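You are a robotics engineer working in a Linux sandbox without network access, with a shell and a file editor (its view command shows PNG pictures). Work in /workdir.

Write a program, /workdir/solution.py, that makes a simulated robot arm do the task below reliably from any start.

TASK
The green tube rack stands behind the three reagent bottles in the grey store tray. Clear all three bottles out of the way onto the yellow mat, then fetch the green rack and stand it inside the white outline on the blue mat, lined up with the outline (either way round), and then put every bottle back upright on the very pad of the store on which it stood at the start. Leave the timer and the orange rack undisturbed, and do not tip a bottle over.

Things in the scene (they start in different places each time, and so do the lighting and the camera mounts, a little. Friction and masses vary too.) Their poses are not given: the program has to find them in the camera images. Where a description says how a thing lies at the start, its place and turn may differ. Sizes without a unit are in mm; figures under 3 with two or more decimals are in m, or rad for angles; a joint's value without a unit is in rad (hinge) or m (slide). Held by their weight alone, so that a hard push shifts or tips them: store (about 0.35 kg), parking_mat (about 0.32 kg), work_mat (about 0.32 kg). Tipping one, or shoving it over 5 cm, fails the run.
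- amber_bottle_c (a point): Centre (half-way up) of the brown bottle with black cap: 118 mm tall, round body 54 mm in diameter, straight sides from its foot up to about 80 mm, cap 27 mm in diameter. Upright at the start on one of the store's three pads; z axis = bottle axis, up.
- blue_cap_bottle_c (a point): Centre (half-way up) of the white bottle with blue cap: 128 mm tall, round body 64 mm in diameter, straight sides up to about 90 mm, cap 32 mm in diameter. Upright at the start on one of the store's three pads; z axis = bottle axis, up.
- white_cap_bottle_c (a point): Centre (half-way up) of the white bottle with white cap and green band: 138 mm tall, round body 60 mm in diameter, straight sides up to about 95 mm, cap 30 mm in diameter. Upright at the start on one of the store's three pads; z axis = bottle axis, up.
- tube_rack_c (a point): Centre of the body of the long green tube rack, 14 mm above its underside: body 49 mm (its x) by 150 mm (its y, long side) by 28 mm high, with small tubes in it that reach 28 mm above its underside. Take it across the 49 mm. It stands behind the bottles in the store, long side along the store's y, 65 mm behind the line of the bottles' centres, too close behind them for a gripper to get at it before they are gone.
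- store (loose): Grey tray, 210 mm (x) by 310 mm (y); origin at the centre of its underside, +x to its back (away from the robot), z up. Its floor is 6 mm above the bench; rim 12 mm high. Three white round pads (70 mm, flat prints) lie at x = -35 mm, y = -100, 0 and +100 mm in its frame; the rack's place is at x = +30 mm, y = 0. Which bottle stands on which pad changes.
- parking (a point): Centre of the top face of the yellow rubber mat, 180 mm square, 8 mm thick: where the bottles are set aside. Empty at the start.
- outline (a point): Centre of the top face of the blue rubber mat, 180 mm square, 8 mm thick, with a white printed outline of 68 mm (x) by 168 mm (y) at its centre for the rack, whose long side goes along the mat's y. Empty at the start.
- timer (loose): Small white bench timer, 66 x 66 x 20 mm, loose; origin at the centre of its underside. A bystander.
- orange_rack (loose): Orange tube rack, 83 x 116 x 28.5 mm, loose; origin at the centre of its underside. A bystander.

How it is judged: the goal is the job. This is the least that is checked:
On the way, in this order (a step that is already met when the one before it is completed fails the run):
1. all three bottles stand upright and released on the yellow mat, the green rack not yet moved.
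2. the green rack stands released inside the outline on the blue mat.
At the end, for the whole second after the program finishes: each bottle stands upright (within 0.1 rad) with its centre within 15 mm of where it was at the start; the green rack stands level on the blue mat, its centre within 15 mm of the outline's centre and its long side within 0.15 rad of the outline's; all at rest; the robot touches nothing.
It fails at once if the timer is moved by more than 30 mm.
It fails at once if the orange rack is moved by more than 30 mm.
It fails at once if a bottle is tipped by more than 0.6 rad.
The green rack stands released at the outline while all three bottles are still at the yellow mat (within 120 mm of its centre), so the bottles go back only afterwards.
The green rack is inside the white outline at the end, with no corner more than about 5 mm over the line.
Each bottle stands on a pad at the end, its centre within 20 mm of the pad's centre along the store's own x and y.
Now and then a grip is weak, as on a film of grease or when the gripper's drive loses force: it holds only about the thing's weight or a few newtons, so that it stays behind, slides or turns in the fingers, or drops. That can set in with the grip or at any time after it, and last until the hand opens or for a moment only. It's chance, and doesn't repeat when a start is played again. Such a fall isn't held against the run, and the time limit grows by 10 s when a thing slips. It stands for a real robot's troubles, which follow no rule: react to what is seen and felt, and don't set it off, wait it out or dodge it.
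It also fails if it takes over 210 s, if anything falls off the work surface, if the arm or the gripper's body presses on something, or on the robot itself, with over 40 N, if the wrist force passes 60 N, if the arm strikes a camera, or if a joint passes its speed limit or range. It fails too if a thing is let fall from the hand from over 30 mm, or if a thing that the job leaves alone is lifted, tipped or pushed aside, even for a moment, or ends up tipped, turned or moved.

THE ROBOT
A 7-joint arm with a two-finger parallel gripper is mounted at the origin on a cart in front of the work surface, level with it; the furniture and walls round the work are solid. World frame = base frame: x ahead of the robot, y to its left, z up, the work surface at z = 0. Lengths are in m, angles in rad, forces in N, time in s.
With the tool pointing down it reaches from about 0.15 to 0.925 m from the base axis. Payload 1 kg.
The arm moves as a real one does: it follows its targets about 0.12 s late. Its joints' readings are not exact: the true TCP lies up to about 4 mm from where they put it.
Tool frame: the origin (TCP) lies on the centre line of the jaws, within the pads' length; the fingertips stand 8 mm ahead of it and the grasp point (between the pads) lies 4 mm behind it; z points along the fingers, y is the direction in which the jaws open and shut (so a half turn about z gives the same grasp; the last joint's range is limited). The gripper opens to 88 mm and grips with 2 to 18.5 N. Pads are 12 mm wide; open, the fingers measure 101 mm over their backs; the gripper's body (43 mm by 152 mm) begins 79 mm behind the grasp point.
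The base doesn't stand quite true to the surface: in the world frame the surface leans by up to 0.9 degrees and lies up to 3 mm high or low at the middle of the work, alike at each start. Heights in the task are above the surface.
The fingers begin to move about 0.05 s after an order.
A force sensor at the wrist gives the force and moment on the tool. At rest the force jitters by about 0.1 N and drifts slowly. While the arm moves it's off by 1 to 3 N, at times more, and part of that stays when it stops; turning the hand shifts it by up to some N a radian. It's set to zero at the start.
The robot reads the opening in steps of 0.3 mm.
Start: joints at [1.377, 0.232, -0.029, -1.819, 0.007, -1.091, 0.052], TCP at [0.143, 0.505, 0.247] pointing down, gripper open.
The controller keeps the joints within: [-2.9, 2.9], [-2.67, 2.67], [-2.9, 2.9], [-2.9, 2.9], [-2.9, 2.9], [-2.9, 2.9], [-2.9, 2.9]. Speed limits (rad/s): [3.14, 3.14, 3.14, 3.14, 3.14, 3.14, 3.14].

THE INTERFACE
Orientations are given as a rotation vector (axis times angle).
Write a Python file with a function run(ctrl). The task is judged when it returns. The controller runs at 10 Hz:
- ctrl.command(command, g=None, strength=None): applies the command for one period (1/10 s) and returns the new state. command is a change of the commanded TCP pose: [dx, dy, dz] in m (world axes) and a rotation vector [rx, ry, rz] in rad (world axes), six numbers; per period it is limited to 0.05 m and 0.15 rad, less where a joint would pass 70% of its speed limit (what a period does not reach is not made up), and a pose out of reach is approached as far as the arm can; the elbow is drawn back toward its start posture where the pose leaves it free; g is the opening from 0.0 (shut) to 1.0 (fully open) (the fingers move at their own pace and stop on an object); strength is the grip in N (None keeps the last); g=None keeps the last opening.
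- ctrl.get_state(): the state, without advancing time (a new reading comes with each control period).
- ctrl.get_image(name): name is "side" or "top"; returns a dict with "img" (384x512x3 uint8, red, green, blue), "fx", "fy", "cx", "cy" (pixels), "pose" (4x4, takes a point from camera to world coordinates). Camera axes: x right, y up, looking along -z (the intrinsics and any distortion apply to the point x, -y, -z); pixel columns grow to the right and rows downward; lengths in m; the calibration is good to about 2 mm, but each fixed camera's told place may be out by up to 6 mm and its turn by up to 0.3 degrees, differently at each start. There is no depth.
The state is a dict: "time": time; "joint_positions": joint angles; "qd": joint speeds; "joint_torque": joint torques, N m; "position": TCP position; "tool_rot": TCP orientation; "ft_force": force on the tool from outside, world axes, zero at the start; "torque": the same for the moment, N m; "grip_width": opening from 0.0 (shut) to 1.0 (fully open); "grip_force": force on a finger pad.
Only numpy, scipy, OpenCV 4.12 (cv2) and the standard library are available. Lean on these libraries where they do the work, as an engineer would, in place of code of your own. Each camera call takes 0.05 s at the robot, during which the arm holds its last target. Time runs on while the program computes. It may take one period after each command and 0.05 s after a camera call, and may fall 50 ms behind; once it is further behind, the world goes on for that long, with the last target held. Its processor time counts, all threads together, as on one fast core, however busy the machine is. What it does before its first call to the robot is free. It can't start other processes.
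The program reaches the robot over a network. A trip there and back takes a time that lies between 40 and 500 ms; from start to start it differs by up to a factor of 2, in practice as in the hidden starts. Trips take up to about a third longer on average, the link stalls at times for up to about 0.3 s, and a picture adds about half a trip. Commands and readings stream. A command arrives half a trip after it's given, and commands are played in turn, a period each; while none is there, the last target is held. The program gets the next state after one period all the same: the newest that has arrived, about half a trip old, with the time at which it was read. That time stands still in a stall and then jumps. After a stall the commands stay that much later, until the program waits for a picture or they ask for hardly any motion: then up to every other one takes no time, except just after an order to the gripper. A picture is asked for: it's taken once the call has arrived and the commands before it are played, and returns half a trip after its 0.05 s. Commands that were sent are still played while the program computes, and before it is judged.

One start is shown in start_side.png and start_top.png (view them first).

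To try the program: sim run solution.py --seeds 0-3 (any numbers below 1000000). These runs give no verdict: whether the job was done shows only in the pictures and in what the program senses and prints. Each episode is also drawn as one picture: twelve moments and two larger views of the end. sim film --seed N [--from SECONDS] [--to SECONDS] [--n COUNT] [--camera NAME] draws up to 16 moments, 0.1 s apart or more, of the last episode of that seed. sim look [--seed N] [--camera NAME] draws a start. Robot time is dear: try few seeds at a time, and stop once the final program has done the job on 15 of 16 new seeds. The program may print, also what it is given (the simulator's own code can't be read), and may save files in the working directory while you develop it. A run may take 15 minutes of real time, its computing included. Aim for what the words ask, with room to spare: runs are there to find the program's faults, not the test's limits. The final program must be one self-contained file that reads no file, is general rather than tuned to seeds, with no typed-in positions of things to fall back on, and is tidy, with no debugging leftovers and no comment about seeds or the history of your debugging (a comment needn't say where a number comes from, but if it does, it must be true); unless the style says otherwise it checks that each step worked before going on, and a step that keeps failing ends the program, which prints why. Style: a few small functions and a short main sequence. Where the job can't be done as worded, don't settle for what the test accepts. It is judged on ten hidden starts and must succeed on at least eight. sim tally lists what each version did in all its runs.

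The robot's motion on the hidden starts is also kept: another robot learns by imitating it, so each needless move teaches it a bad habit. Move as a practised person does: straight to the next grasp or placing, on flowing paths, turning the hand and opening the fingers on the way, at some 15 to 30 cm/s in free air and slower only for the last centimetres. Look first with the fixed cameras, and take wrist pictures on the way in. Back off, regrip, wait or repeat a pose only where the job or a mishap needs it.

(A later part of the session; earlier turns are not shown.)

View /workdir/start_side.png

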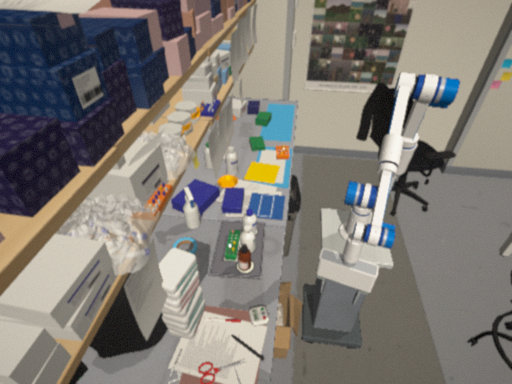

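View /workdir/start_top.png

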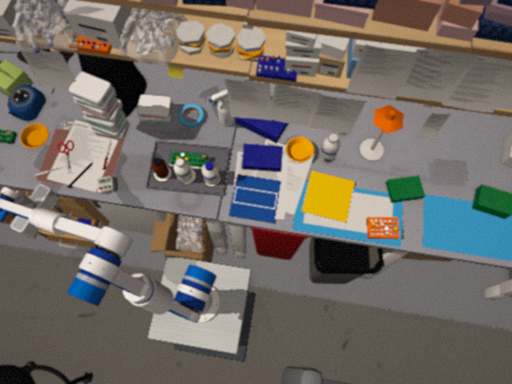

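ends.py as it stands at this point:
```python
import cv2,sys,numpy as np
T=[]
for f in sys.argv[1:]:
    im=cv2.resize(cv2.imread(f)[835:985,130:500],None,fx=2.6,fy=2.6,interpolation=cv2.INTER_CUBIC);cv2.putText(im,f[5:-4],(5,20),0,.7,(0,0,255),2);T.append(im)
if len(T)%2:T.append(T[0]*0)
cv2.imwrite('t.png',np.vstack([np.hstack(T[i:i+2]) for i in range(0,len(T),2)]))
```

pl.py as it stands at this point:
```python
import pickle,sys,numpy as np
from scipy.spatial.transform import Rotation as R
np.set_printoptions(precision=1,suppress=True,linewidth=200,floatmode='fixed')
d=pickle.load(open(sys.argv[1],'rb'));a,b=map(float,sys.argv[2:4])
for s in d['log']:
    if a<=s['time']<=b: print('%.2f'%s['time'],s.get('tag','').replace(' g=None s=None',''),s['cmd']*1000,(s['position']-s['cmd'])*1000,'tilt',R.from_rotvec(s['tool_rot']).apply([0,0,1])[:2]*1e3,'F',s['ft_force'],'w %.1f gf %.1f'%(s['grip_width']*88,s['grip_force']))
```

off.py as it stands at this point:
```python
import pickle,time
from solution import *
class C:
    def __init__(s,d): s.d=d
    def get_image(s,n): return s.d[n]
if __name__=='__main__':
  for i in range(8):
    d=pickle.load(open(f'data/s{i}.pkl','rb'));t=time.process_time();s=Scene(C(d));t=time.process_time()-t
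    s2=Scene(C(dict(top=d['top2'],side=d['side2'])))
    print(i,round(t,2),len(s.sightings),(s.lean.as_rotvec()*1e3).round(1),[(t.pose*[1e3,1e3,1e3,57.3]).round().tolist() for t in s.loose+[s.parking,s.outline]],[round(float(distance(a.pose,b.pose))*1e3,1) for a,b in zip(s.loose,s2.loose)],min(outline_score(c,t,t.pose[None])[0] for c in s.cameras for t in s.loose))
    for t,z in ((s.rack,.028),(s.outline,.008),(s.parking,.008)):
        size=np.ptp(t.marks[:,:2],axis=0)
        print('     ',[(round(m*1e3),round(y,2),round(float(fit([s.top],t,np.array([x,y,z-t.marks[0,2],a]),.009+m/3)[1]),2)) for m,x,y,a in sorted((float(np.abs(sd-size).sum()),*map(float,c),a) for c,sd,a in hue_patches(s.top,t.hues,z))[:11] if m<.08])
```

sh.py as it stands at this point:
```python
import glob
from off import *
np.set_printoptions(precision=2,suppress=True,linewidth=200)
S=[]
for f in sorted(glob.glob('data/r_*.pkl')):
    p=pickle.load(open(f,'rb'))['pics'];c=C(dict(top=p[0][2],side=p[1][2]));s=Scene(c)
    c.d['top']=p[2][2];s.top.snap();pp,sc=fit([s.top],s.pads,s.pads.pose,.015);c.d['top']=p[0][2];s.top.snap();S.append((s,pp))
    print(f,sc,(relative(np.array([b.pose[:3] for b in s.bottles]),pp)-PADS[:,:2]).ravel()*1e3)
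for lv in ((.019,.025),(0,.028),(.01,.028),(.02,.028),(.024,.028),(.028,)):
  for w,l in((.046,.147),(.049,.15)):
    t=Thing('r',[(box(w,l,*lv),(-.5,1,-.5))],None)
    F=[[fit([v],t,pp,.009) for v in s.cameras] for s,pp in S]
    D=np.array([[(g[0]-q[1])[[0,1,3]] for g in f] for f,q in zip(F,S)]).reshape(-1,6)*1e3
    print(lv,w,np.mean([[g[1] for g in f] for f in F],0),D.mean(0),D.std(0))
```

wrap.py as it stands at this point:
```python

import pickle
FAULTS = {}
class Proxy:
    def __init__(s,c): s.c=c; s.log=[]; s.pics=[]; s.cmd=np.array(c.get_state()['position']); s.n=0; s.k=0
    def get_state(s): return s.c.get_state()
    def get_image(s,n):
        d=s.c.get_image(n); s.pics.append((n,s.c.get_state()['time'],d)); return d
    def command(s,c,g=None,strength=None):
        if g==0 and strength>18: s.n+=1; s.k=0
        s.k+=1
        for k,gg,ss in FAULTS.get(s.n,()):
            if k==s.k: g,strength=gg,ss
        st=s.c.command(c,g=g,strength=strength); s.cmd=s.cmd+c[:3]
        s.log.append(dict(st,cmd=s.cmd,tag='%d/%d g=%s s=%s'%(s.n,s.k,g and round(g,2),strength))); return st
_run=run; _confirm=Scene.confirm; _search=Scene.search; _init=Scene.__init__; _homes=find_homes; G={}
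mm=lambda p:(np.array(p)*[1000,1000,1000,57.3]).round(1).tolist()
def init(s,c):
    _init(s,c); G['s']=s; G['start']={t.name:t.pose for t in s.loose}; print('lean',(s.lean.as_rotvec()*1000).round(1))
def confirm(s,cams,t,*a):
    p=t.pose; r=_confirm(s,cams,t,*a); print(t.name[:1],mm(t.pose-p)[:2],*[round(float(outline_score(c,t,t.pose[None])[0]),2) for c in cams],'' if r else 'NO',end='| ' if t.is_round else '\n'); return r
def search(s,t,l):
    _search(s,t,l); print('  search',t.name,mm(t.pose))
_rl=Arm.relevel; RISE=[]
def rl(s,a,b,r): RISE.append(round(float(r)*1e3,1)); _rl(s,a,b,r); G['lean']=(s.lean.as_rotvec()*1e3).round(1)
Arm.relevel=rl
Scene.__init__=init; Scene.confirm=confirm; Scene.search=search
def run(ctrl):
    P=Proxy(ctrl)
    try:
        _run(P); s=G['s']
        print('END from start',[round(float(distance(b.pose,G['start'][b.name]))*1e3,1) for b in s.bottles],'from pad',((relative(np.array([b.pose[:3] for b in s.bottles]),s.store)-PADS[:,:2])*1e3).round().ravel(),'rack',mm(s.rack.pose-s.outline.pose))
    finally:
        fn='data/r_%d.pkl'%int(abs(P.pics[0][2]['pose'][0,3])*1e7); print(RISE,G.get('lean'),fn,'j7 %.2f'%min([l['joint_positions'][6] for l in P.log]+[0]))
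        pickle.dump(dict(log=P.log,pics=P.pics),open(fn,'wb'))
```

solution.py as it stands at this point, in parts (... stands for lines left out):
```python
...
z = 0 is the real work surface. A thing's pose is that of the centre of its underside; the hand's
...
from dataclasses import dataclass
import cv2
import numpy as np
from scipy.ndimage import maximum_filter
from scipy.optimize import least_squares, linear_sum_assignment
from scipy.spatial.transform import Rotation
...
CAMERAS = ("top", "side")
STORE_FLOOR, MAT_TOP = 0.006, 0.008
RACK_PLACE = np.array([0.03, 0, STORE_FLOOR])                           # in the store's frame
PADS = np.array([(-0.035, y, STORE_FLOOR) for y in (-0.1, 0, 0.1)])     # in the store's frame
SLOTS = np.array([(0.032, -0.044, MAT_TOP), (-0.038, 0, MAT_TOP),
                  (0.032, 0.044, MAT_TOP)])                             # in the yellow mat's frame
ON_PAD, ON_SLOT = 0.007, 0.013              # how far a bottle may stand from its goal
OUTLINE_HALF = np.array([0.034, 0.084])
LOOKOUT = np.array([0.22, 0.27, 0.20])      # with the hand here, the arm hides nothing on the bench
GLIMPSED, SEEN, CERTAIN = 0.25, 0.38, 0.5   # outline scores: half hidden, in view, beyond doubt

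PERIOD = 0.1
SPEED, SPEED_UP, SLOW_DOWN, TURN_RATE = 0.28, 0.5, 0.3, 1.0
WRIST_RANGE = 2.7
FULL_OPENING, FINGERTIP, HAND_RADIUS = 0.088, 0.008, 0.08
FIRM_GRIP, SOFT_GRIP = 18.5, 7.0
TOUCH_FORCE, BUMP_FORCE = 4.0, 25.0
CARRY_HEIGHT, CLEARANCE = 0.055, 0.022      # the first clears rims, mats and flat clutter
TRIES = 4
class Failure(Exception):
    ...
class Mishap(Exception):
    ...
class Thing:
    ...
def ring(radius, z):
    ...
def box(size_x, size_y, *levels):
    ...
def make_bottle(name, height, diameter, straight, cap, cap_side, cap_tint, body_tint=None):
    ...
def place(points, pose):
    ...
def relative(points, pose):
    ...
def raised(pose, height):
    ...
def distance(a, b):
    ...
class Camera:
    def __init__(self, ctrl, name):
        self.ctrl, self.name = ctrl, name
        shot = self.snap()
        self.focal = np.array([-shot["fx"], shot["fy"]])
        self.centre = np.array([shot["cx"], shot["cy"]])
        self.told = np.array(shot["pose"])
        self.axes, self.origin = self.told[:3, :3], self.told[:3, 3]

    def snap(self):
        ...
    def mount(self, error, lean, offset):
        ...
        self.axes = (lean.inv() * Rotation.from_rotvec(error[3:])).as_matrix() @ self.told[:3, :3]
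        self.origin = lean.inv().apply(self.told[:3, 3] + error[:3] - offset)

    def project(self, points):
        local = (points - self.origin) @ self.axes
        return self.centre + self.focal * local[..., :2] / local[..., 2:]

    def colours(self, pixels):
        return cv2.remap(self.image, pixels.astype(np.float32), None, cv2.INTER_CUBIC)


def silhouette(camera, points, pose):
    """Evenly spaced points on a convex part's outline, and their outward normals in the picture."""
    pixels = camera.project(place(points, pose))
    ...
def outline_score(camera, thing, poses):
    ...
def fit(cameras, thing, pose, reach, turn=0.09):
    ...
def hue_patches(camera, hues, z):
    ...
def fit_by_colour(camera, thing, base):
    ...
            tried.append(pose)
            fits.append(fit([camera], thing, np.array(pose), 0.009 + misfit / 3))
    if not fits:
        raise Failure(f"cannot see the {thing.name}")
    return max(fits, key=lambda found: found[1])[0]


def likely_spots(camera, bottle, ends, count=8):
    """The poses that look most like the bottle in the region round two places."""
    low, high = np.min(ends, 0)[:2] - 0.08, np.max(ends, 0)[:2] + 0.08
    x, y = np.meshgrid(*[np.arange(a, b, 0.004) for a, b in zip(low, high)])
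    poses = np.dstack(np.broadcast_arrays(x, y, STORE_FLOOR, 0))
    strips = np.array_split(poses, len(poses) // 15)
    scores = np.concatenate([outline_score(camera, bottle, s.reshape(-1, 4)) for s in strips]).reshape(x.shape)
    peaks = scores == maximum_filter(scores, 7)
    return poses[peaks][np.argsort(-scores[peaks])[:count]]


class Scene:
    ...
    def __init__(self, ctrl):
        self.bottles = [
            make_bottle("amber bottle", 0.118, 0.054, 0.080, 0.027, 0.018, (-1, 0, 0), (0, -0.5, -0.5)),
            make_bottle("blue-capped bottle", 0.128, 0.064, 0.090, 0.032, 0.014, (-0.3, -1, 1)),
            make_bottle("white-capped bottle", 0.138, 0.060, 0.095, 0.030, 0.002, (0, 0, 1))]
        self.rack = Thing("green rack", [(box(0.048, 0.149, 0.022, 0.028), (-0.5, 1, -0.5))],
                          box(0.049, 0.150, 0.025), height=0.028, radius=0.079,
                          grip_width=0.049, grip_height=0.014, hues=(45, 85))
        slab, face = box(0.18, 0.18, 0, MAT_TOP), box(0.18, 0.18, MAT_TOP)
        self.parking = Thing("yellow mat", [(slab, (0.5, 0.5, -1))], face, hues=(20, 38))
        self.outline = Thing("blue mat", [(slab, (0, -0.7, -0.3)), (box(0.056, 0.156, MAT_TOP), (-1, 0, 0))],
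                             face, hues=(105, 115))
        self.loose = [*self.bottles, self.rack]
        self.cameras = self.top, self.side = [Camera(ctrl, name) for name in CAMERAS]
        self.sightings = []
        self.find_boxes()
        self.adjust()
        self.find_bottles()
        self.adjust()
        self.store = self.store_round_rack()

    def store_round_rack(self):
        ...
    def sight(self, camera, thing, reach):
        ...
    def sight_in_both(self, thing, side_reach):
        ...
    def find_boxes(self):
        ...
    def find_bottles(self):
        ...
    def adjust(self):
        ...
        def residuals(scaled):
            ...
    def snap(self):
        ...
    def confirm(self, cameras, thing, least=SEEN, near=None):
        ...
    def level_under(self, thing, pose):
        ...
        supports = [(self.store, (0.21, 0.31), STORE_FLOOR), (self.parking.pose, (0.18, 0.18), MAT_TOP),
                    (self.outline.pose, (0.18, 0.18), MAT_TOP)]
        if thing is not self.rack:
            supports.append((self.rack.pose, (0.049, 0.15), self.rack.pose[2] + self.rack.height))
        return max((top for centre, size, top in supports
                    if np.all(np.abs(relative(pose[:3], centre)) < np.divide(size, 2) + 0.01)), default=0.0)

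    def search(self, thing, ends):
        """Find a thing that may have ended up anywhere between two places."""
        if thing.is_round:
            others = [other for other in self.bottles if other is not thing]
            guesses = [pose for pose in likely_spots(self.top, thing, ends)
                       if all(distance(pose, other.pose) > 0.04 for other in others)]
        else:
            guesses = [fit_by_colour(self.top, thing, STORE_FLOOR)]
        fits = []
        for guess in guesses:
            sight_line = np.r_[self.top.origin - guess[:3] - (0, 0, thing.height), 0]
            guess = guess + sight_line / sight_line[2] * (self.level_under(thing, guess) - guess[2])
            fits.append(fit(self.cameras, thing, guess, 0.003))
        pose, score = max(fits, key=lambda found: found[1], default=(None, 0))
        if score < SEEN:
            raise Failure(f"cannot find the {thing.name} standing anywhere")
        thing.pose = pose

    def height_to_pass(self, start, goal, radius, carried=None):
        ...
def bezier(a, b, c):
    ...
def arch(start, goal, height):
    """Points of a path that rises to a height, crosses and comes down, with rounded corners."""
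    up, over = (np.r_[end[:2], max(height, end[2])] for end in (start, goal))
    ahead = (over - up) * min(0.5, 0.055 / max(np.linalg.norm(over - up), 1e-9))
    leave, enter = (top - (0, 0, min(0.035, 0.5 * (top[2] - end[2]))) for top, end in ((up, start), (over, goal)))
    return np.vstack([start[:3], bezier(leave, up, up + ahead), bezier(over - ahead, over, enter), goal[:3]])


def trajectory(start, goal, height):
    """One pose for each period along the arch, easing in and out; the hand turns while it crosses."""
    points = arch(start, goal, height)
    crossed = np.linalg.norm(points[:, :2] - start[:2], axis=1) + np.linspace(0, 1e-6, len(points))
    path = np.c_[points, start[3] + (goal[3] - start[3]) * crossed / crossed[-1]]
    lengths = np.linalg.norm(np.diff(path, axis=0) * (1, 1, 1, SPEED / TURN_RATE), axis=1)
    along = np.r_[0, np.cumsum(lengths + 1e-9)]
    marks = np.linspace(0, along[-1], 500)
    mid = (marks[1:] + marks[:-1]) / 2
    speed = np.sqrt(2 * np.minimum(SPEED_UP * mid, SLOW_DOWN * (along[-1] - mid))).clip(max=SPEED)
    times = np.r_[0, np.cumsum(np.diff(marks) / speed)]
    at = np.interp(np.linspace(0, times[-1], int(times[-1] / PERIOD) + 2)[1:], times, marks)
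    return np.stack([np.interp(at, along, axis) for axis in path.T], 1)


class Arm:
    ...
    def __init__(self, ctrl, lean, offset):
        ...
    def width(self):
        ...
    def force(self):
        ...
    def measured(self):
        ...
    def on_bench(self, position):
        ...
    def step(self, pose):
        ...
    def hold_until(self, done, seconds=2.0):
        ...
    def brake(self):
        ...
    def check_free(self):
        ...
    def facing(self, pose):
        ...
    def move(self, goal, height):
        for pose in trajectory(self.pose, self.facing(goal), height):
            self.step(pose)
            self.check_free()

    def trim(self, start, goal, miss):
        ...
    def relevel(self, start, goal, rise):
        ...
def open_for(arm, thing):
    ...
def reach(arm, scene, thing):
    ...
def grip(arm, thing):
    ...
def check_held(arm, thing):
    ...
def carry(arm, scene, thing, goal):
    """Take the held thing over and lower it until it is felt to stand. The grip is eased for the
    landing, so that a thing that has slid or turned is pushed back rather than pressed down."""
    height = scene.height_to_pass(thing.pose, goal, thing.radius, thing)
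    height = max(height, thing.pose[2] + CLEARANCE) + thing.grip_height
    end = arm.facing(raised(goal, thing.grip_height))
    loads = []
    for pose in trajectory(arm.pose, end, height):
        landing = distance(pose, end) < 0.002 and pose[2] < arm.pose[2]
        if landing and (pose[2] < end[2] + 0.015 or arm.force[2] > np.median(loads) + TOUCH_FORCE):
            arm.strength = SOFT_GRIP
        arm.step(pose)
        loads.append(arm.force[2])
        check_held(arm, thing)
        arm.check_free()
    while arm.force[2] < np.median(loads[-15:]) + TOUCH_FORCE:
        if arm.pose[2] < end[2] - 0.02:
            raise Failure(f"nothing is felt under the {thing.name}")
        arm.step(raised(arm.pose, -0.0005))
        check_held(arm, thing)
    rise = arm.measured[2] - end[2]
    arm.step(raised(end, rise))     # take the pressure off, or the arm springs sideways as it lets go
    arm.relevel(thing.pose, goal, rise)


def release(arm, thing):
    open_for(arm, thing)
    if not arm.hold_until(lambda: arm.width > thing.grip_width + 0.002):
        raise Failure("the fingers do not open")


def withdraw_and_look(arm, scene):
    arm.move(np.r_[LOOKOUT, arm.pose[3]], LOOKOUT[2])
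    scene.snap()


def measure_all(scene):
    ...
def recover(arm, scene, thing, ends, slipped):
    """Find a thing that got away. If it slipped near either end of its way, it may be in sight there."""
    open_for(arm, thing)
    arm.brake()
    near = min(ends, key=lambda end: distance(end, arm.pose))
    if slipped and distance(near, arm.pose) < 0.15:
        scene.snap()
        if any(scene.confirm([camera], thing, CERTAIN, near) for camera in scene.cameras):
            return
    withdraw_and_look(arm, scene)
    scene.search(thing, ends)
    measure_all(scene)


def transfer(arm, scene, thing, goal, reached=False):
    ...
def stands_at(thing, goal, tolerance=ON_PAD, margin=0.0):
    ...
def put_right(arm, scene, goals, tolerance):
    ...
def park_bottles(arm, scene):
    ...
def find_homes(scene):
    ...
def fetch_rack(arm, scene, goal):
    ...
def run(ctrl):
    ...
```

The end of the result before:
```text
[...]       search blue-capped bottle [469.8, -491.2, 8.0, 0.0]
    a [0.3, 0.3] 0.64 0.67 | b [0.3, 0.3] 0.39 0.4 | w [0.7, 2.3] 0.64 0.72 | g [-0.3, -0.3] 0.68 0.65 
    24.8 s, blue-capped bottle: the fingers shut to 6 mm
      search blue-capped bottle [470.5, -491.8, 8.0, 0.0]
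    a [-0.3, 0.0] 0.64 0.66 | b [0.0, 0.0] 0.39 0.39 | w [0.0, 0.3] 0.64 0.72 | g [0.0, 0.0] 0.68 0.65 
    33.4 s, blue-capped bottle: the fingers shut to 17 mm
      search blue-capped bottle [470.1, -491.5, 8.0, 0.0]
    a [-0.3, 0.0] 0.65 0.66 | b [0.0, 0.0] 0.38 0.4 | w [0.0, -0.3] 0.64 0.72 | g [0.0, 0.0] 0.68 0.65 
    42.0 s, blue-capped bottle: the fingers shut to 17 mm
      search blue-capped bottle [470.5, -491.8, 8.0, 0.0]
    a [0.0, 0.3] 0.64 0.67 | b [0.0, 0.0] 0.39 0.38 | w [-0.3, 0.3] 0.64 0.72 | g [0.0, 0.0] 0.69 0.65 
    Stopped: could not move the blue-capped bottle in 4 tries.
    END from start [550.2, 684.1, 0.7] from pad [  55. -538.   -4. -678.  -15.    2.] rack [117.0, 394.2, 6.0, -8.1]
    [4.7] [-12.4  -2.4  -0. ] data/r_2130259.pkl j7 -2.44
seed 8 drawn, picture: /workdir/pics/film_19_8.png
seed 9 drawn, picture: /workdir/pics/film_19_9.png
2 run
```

```bash
cd /workdir; python3 ends.py pics/film_19_*.png; python3 pl.py data/r_2117125.pkl 18 19.9; python3 pl.py data/r_2130259.pkl 15.6 17.2; sim film --seed 9 --from 16.4 --to 17.5 --n 12 --camera top;sim film --seed 8 --from 19.0 --to 20.1 --n 12 --camera side
```

View /workdir/t.png

```text
18.02 3/9 [437.0 226.2 144.0] [  0.1  -0.2 -11.3] tilt [  1.3 -13.2] F [0.7 0.0 1.4] w 29.3 gf 18.5
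18.12 3/10 [437.0 226.4 157.2] [  0.1  -0.3 -24.6] tilt [  1.3 -13.2] F [ 0.5 -0.2  1.5] w 29.3 gf 18.5
18.22 3/11 [435.7 218.0 172.5] [  0.5   7.7 -39.8] tilt [ -1.3 -14.2] F [ 0.3 -0.2 -2.0] w 29.3 gf 18.5
18.32 3/12 [432.6 196.6 180.0] [  2.7  28.7 -44.6] tilt [ -5.2 -16.6] F [-0.1 -0.6 -2.2] w 29.3 gf 18.5
18.38 3/13 [428.6 169.7 182.1] [  6.9  55.8 -40.9] tilt [ -4.6 -16.3] F [ 0.6  0.2 -2.2] w 29.3 gf 18.5
18.52 3/14 [424.6 142.2 182.4] [ 11.7  82.0 -22.1] tilt [ -0.5 -13.7] F [-0.5  0.2 -1.5] w 29.3 gf 18.5
18.58 3/15 [420.5 114.7 182.8] [ 15.3 105.0 -14.1] tilt [  1.9 -12.2] F [ 1.0  1.2 -1.3] w 29.3 gf 18.5
18.73 3/16 [416.5  87.1 183.2] [ 17.1 105.5  -1.6] tilt [  6.4 -10.5] F [ 0.6 -0.5 -1.5] w 29.3 gf 18.5
18.81 3/17 g=0.42 s=18.5 [412.5  59.6 183.6] [ 17.6 110.6   0.1] tilt [  5.0 -11.7] F [ 1.9 -0.5 -1.1] w 29.3 gf 18.5
18.92 3/18 [408.4  32.1 184.0] [ 16.9 108.1   0.4] tilt [  3.3 -12.7] F [ 0.2  0.7 -2.4] w 29.3 gf 18.5
19.02 3/19 g=0.0 s=17.0 [404.4   4.6 184.4] [ 16.6 105.7   0.5] tilt [  3.1 -12.8] F [-0.4 -0.9 -1.0] w 29.3 gf 18.5
19.11 3/20 [400.4 -22.9 184.8] [ 17.7 110.3   0.8] tilt [  4.0 -12.7] F [-0.8 -0.1  1.0] w 34.3 gf 0.0
19.23 3/21 [396.3 -50.4 185.1] [ 17.5 105.7   1.2] tilt [  5.0 -12.6] F [0.5 0.5 0.0] w 36.6 gf 0.0
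19.32 3/22 [392.6 -76.0 185.5] [ 17.5 106.0   1.2] tilt [  5.0 -12.7] F [ 1.3 -0.1  0.3] w 29.3 gf 0.0
19.42 3/23 [389.3 -98.7 185.5] [ 16.9 101.0   1.5] tilt [  5.1 -12.8] F [0.3 0.7 1.1] w 12.3 gf 0.0
19.51 3/24 g=0.75 s=18.5 [ 387.4 -111.1  185.7] [15.1 88.2  1.7] tilt [  5.2 -12.9] F [ 1.3  0.1 -0.0] w 2.0 gf 0.0
19.62 3/25 [ 386.4 -118.0  185.8] [11.5 65.8  2.0] tilt [  5.3 -13.0] F [-1.2  1.6  0.4] w 0.3 gf 0.0
19.71 3/26 [ 385.9 -121.7  185.8] [ 7.5 46.5  2.1] tilt [  4.9 -12.8] F [0.1 1.6 1.5] w 0.3 gf 0.0
15.62 3/10 [484.3 165.3 168.8] [  0.6  28.1 -34.5] tilt [ -1.6 -13.2] F [-0.2  0.2 -1.2] w 30.9 gf 18.4
15.72 3/11 [483.0 138.6 171.0] [  2.3  53.4 -22.6] tilt [  0.9 -11.8] F [-0.2  0.2 -1.9] w 30.9 gf 18.4
15.82 3/12 [481.7 111.2 171.4] [ 3.9 70.9 -9.3] tilt [ 4.5 -9.9] F [-0.9  0.3 -0.7] w 30.9 gf 18.4
15.93 3/13 [480.4  83.8 171.7] [ 5.8 77.6 -1.2] tilt [ 8.2 -9.0] F [ 0.2  0.1 -1.3] w 30.9 gf 18.4
16.02 3/14 [479.1  56.4 172.0] [ 5.8 80.7  0.8] tilt [  7.1 -10.0] F [-0.3  0.6 -1.7] w 30.9 gf 18.4
16.12 3/15 [477.7  29.0 172.4] [ 5.1 78.1  1.1] tilt [  5.0 -11.0] F [-0.0  1.2 -2.6] w 30.9 gf 18.4
16.22 3/16 [476.4   1.6 172.7] [ 5.3 80.3  1.0] tilt [  4.7 -11.1] F [-0.5 -0.4 -2.5] w 30.9 gf 18.4
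16.32 3/17 g=0.42 s=18.5 [475.1 -25.7 173.0] [ 5.3 80.2  1.1] tilt [  4.7 -11.2] F [-0.2 -0.3 -1.2] w 30.9 gf 18.4
16.43 3/18 [473.8 -53.1 173.4] [ 5.3 77.9  1.1] tilt [  4.8 -11.3] F [-0.9  1.1 -0.9] w 30.9 gf 18.4
16.51 3/19 g=0.0 s=17.0 [472.4 -80.5 173.7] [ 5.9 82.4  1.4] tilt [  5.7 -11.4] F [-0.4  0.3  0.1] w 34.9 gf 0.0
16.62 3/20 [ 471.1 -107.9  174.0] [ 5.3 80.1  1.5] tilt [  6.0 -11.5] F [ 0.2  1.1 -0.4] w 36.9 gf 0.0
16.72 3/21 [ 469.8 -135.3  174.4] [ 5.0 80.0  1.9] tilt [  7.2 -11.5] F [ 0.3  1.0 -0.2] w 29.3 gf 0.0
16.82 3/22 [ 468.5 -162.7  174.7] [ 5.2 80.0  2.1] tilt [  7.9 -11.8] F [ 0.1  0.2 -0.4] w 12.3 gf 0.0
16.92 3/23 g=0.77 s=18.5 [ 467.8 -177.7  174.9] [ 4.6 67.7  2.3] tilt [  7.9 -12.0] F [-0.6 -0.4 -2.0] w 1.7 gf 0.0
17.02 3/24 [ 467.4 -186.0  175.0] [ 3.6 46.3  2.6] tilt [  7.8 -12.3] F [ 0.1 -0.8 -0.6] w 0.3 gf 0.0
17.09 3/25 [ 467.1 -190.6  175.1] [ 2.9 34.1  2.7] tilt [  7.9 -13.0] F [ 0.2 -1.0 -0.7] w 4.7 gf 0.0
picture: /workdir/pics/part_0_9.png
picture: /workdir/pics/part_1_8.png
```

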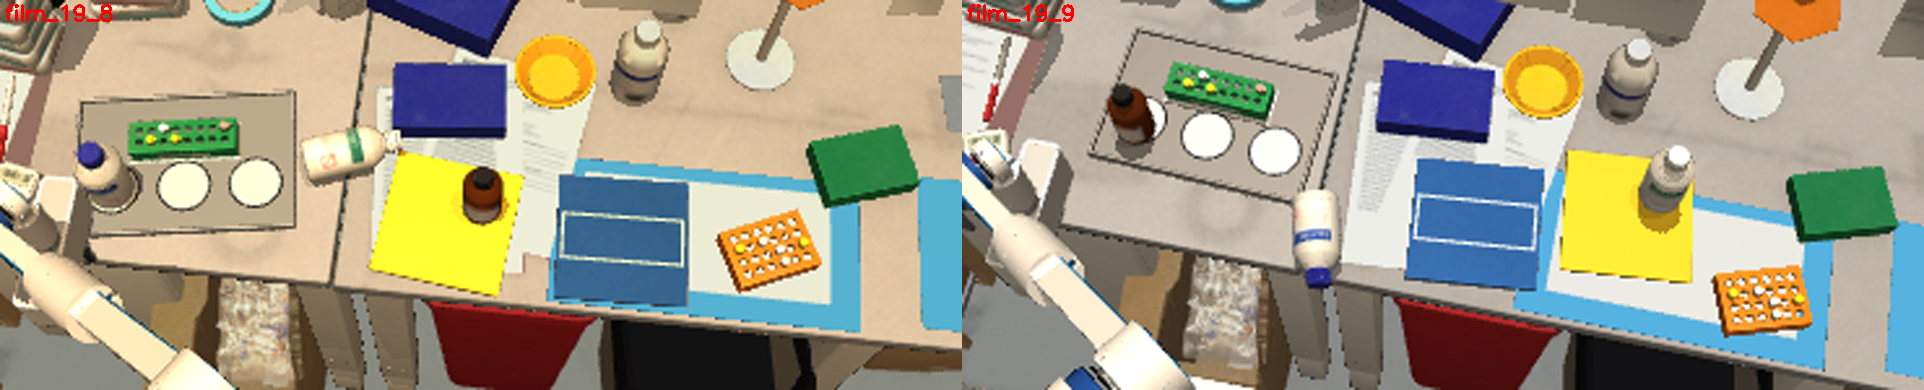

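```bash
cd /workdir; cat > sh.py <<'E'
import glob,dataclasses
from off import *
np.set_printoptions(precision=2,suppress=True,linewidth=200)
def feats(s,b,p): return np.array([outline_score(c,dataclasses.replace(b,parts=[q]),p[None])[0] for q in b.parts for c in s.cameras])
def col(s,b,p): return np.log(np.array([c.colours(c.project(place(ring(.005,b.height),p))[None])[0].mean(0) for c in s.cameras])+30)
for f in sorted(glob.glob('data/r_*.pkl')):
    p=pickle.load(open(f,'rb'))['pics'];c=C(dict(top=p[0][2],side=p[1][2]));s=Scene(c)
    ref={b:col(s,b,b.pose) for b in s.bottles}
    c.d=dict(top=p[-2][2],side=p[-1][2]);s.snap()
    for b in s.bottles:
        R=[]
        for g in likely_spots(s.top,b,[b.pose,s.parking.pose],16):
            sl=np.r_[s.top.origin-g[:3]-(0,0,b.height),0];g=g+sl/sl[2]*(s.level_under(b,g)-g[2]);R.append(fit(s.cameras,b,g,.003))
        R.sort(key=lambda r:-r[1])
        print(f[7:11],b.name[:1],*['%s %.2f %s c%.2f|'%('T' if distance(q,b.pose)<.015 else 'F',sc,feats(s,b,q),np.abs(col(s,b,q)-ref[b]).max()) for q,sc in R[:3]])
E
python3 sh.py
```

```text
1848 b T 0.60 [0.77 0.69 0.53 0.42] c0.07| F 0.41 [0.27 0.52 0.36 0.49] c0.73| F 0.33 [0.37 0.16 0.42 0.38] c0.83|
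1848 a T 0.62 [0.65 0.6  0.7  0.53] c0.05| F 0.37 [ 0.76  0.72 -0.01 -0.  ] c1.18| F 0.34 [0.49 0.6  0.22 0.07] c1.00|
1848 w T 0.55 [0.75 0.45 0.46 0.54] c0.01| F 0.40 [0.28 0.24 0.46 0.6 ] c1.08| F 0.37 [0.47 0.29 0.42 0.32] c0.17|
1857 a T 0.60 [0.59 0.64 0.73 0.42] c0.13| F 0.29 [0.28 0.57 0.2  0.12] c0.91| F 0.29 [0.37 0.52 0.19 0.07] c0.87|
1857 w T 0.54 [0.36 0.79 0.49 0.51] c0.01| F 0.41 [0.48 0.42 0.39 0.37] c0.07| F 0.40 [0.25 0.29 0.42 0.63] c1.35|
1857 b T 0.65 [0.73 0.78 0.51 0.57] c0.02| F 0.36 [0.34 0.09 0.54 0.47] c1.25| F 0.35 [0.25 0.34 0.36 0.47] c0.93|
1857 a T 0.61 [0.63 0.73 0.73 0.37] c0.12| F 0.26 [ 0.41  0.47  0.21 -0.06] c0.87| F 0.26 [0.45 0.49 0.04 0.05] c1.04|
1857 w T 0.54 [0.45 0.79 0.5  0.41] c0.01| F 0.40 [0.35 0.56 0.34 0.34] c0.29| F 0.38 [0.21 0.6  0.37 0.36] c0.11|
1857 b T 0.62 [0.74 0.75 0.48 0.53] c0.02| F 0.43 [0.33 0.32 0.57 0.49] c1.34| F 0.28 [0.34 0.19 0.26 0.35] c1.16|
1868 w T 0.45 [0.39 0.59 0.35 0.45] c0.01| F 0.40 [0.22 0.28 0.45 0.65] c1.52| F 0.39 [0.26 0.4  0.54 0.34] c0.10|
1868 b T 0.64 [0.74 0.75 0.61 0.44] c0.04| F 0.35 [0.42 0.36 0.21 0.42] c1.11| F 0.33 [0.21 0.28 0.36 0.47] c0.92|
1868 a T 0.60 [0.58 0.71 0.49 0.62] c0.10| F 0.45 [0.75 0.63 0.26 0.16] c1.17| F 0.25 [0.27 0.58 0.12 0.02] c0.93|
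1870 a T 0.59 [0.62 0.71 0.64 0.39] c0.04| F 0.23 [ 0.36  0.35  0.2  -0.  ] c0.86| F 0.21 [0.29 0.15 0.19 0.19] c0.80|
1870 w T 0.54 [0.51 0.8  0.39 0.45] c0.01| F 0.39 [0.46 0.38 0.26 0.48] c0.12| F 0.31 [0.35 0.29 0.28 0.32] c0.30|
1870 b T 0.59 [0.72 0.78 0.41 0.45] c0.06| F 0.36 [0.31 0.22 0.46 0.45] c0.88| F 0.32 [0.39 0.33 0.25 0.32] c1.18|
2010 w T 0.45 [0.41 0.58 0.47 0.35] c0.01| F 0.36 [0.53 0.36 0.32 0.22] c0.29| F 0.33 [0.39 0.31 0.27 0.35] c0.01|
2010 a T 0.65 [0.63 0.68 0.7  0.57] c0.08| F 0.27 [0.24 0.43 0.33 0.08] c0.89| F 0.24 [0.51 0.01 0.14 0.28] c1.01|
2010 b T 0.65 [0.75 0.81 0.49 0.55] c0.03| F 0.43 [0.42 0.16 0.6  0.55] c1.27| F 0.33 [0.26 0.25 0.37 0.41] c1.08|
2106 a T 0.67 [0.65 0.75 0.72 0.58] c0.06| F 0.50 [0.72 0.72 0.34 0.22] c1.24| F 0.23 [0.49 0.23 0.17 0.03] c0.57|
2106 b T 0.66 [0.74 0.76 0.61 0.54] c0.08| F 0.31 [0.22 0.07 0.47 0.49] c0.89| F 0.31 [0.36 0.02 0.32 0.54] c0.82|
2106 w T 0.55 [0.73 0.46 0.46 0.56] c0.00| F 0.43 [0.35 0.37 0.48 0.53] c0.32| F 0.35 [0.29 0.21 0.44 0.45] c1.08|
2117 a F 0.54 [0.67 0.27 0.64 0.57] c0.13| F 0.23 [0.4  0.25 0.18 0.09] c1.00| F 0.21 [ 0.47  0.32  0.23 -0.19] c0.68|
2117 w F 0.36 [0.54 0.39 0.3  0.22] c0.17| F 0.35 [0.4  0.29 0.32 0.37] c0.10| F 0.34 [0.39 0.25 0.34 0.4 ] c0.19|
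2117 b T 0.61 [0.75 0.79 0.38 0.51] c0.04| F 0.34 [0.41 0.45 0.26 0.25] c1.20| F 0.32 [0.49 0.19 0.35 0.26] c1.14|
2130 w F 0.68 [0.73 0.81 0.55 0.64] c0.04| F 0.39 [0.26 0.33 0.4  0.55] c0.43| F 0.38 [0.51 0.29 0.36 0.35] c0.23|
2130 b F 0.39 [0.49 0.28 0.27 0.5 ] c1.02| F 0.37 [0.23 0.13 0.52 0.62] c1.30| F 0.35 [0.41 0.31 0.24 0.45] c0.75|
2130 a T 0.65 [0.62 0.7  0.65 0.63] c0.06| F 0.31 [0.49 0.35 0.3  0.11] c1.05| F 0.24 [0.56 0.19 0.18 0.05] c1.07|
```

```bash
cd /workdir; python3 - <<'E'
s=open('solution.py').read()
def rep(a,b):
    global s
    assert s.count(a)==1,a
    s=s.replace(a,b)
def between(a,b,new):
    global s
    i=s.index(a);j=s.index(b,i);s=s[:i]+new+s[j:]
between("GLIMPSED, SEEN","\nPERIOD",'''
# Least outline scores for a thing that is: half hidden where it was put; in view where it was put;
# searched for with both cameras; taken on one camera's word after a slip.
GLIMPSED, SEEN, FOUND, CERTAIN = 0.25, 0.35, 0.42, 0.5
''')
rep("SPEED, SPEED_UP, SLOW_DOWN, TURN_RATE = 0.28, 0.5, 0.3, 1.0","FREE_SPEED, CARRY_SPEED, TURN_RATE = 0.28, 0.22, 1.0\nSPEED_UP, SLOW_DOWN = 0.5, 0.3")
rep("def trajectory(start, goal, height):","def trajectory(start, goal, height, top_speed):")
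rep("1, SPEED / TURN_RATE","1, top_speed / TURN_RATE"); rep("clip(max=SPEED)","clip(max=top_speed)")
rep("self.facing(goal), height)","self.facing(goal), height, FREE_SPEED)"); rep("trajectory(arm.pose, end, height)","trajectory(arm.pose, end, height, CARRY_SPEED)")
rep('''        shot = self.snap()
''','''        shot = self.snap()
        self.first_image = self.image
''')
rep('''    def colours(self, pixels):
        return cv2.remap(self.image, pixels.astype(np.float32), None, cv2.INTER_CUBIC)''','''    def colours(self, pixels, first=False):
        image = self.first_image if first else self.image
        return cv2.remap(image, pixels.astype(np.float32), None, cv2.INTER_CUBIC)''')
rep('''        self.store = self.store_round_rack()
''','''        self.store = self.store_round_rack()
        self.starts = {bottle: bottle.pose for bottle in self.bottles}
''')
rep('''    def search(self''','''    def could_be(self, bottle, pose):
        """The cap there has this bottle's colour, and what stands there is not part of the scenery."""
        start, cap = self.starts[bottle], ring(0.005, bottle.height)
        body = np.vstack([ring(0.02, z) for z in (0.02, 0.05, 0.08)])
        for camera in self.cameras:
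            def colours(points, at, first):
                return camera.colours(camera.project(place(points, [at])), first)[0]

            ratio = (colours(cap, pose, False).mean(0) + 30) / (colours(cap, start, True).mean(0) + 30)
            change = np.abs(colours(body, pose, False) - colours(body, pose, True)).mean()
            if np.abs(np.log(ratio)).max() > 0.5 or (change < 10 and distance(pose, start) > 0.03):
                return False
        return all(distance(pose, other.pose) > 0.04 for other in self.bottles if other is not bottle)

    def search(self''')
between("            others = [other","        else:","            guesses = likely_spots(self.top, thing, ends)\n")
rep('''        pose, score = max(fits, key=lambda found: found[1], default=(None, 0))
        if score < SEEN:''','''        fits = [found for found in fits if not thing.is_round or self.could_be(thing, found[0])]
        pose, score = max(fits, key=lambda found: found[1], default=(None, 0))
        if score < FOUND:''')
rep("ends, count=8","ends, count=20")
between("    near = min(ends","    withdraw_and_look",'''    nearby = [end for end in ends if distance(end, arm.pose) < 0.18]
    if slipped and nearby:
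        scene.snap()
        if any(scene.confirm([camera], thing, CERTAIN, end) for end in nearby for camera in scene.cameras):
            return
''')
open('solution.py','w').write(s)
w=open('wrap.py').read()
w=w.replace('''        for k,gg,ss in FAULTS.get(s.n,()):
            if k==s.k: g,strength=gg,ss
''','''        F=FAULTS.get(s.n)
        if F:
            if F[0]==s.k or (isinstance(F[0],float) and (s.cmd[1]-F[0])*(s.cmd[1]+c[1]-F[0])<0): g,strength=F[1],18.5; FAULTS[s.n]=(s.k,)+F[1:]
            elif s.k==F[0]+F[2] and g is None: g,strength=0.0,17.0
''')
open('wrap.py','w').write(w)
E
cat solution.py wrap.py > f1.py; echo "FAULTS={2:(-0.2,.42,2),5:(-0.02,.65,2),7:(-0.02,.42,2),9:(7,.42,3)}" >> f1.py; sim run f1.py --seeds 9
cat solution.py wrap.py > f1.py; echo "FAULTS={2:(0.0,.42,2),5:(8,.65,3),6:(0.1,.65,2),8:(0.17,.42,2)}" >> f1.py; sim run f1.py --seeds 8; python3 ends.py $(ls -t pics/film_* | head -2)
```

View /workdir/t.png

```text
seed 9: ran (20.48 s, 0.75 s of it while the program computed)
  peaks (forces smoothed over 0.04 s; joint_speed as a share of its limit): {'wrist_N': 11.41, 'joint_speed': 0.26}
  printed:
    lean [-6.5 -1.8  0. ]
    14.7 s, blue-capped bottle: it slipped out of the fingers
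    b [0.0, 0.0] 0.05 NO| b [0.0, 0.0] 0.17 NO| Stopped: cannot find the blue-capped bottle standing anywhere.
    END from start [552.8, 0.0, 0.0] from pad [  55. -540.   -5.    6.  -15.    1.] rack [117.4, 394.6, 6.0, -7.5]
    [4.1] [-11.6  -2.3  -0. ] data/r_2130259.pkl j7 -2.28
seed 9 drawn, picture: /workdir/pics/film_20_9.png
1 run
seed 8: ran (60.18 s, 1.02 s of it while the program computed)
  peaks (forces smoothed over 0.04 s; joint_speed as a share of its limit): {'wrist_N': 12.59, 'joint_speed': 0.26}
  printed:
    lean [-14.8  -0.9   0. ]
    13.4 s, white-capped bottle: it slipped out of the fingers
    w [0.0, 0.0] 0.2 NO| w [0.0, 0.0] 0.38 NO|   search white-capped bottle [388.8, 3.2, 0.0, 0.0]
    a [-3.0, 2.3] 0.67 0.43 | b [-1.3, 3.0] 0.56 0.66 | w [0.7, 0.0] 0.57 0.71 | g [0.0, -0.3] 0.69 0.63 
    a [-1.0, 0.3] 0.67 | w [-1.3, 1.7] 0.75 | b [-4.0, 0.3] 0.68 | 34.1 s, green rack: it slipped out of the fingers
    g [0.0, 0.0] 0.4 NO
    g [-2.0, -2.0] 0.53 
    38.3 s, green rack: it slipped out of the fingers
      search green rack [472.6, 127.4, 6.0, 9.1]
    a [-0.3, 1.0] 0.66 0.31 | b [-0.3, 0.0] 0.68 0.72 | w [-0.7, 0.3] 0.75 0.66 | g [0.3, -0.3] 0.68 0.65 
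    g [-2.0, 0.7] 0.46 
    55.7 s, blue-capped bottle: it slipped out of the fingers
    b [0.0, 0.0] 0.08 NO| b [0.0, 0.0] 0.02 NO| Stopped: cannot find the blue-capped bottle standing anywhere.
    END from start [315.5, 370.4, 431.5] from pad [ -58. -311. -112. -352.  -35. -430.] rack [-2.0, 0.7, 8.0, 0.0]
    [-0.7, 0.2, 0.6, -3.8] [-9.2 -1.5  0. ] data/r_2117125.pkl j7 -2.37
seed 8 drawn, picture: /workdir/pics/film_21_8.png
1 run
```

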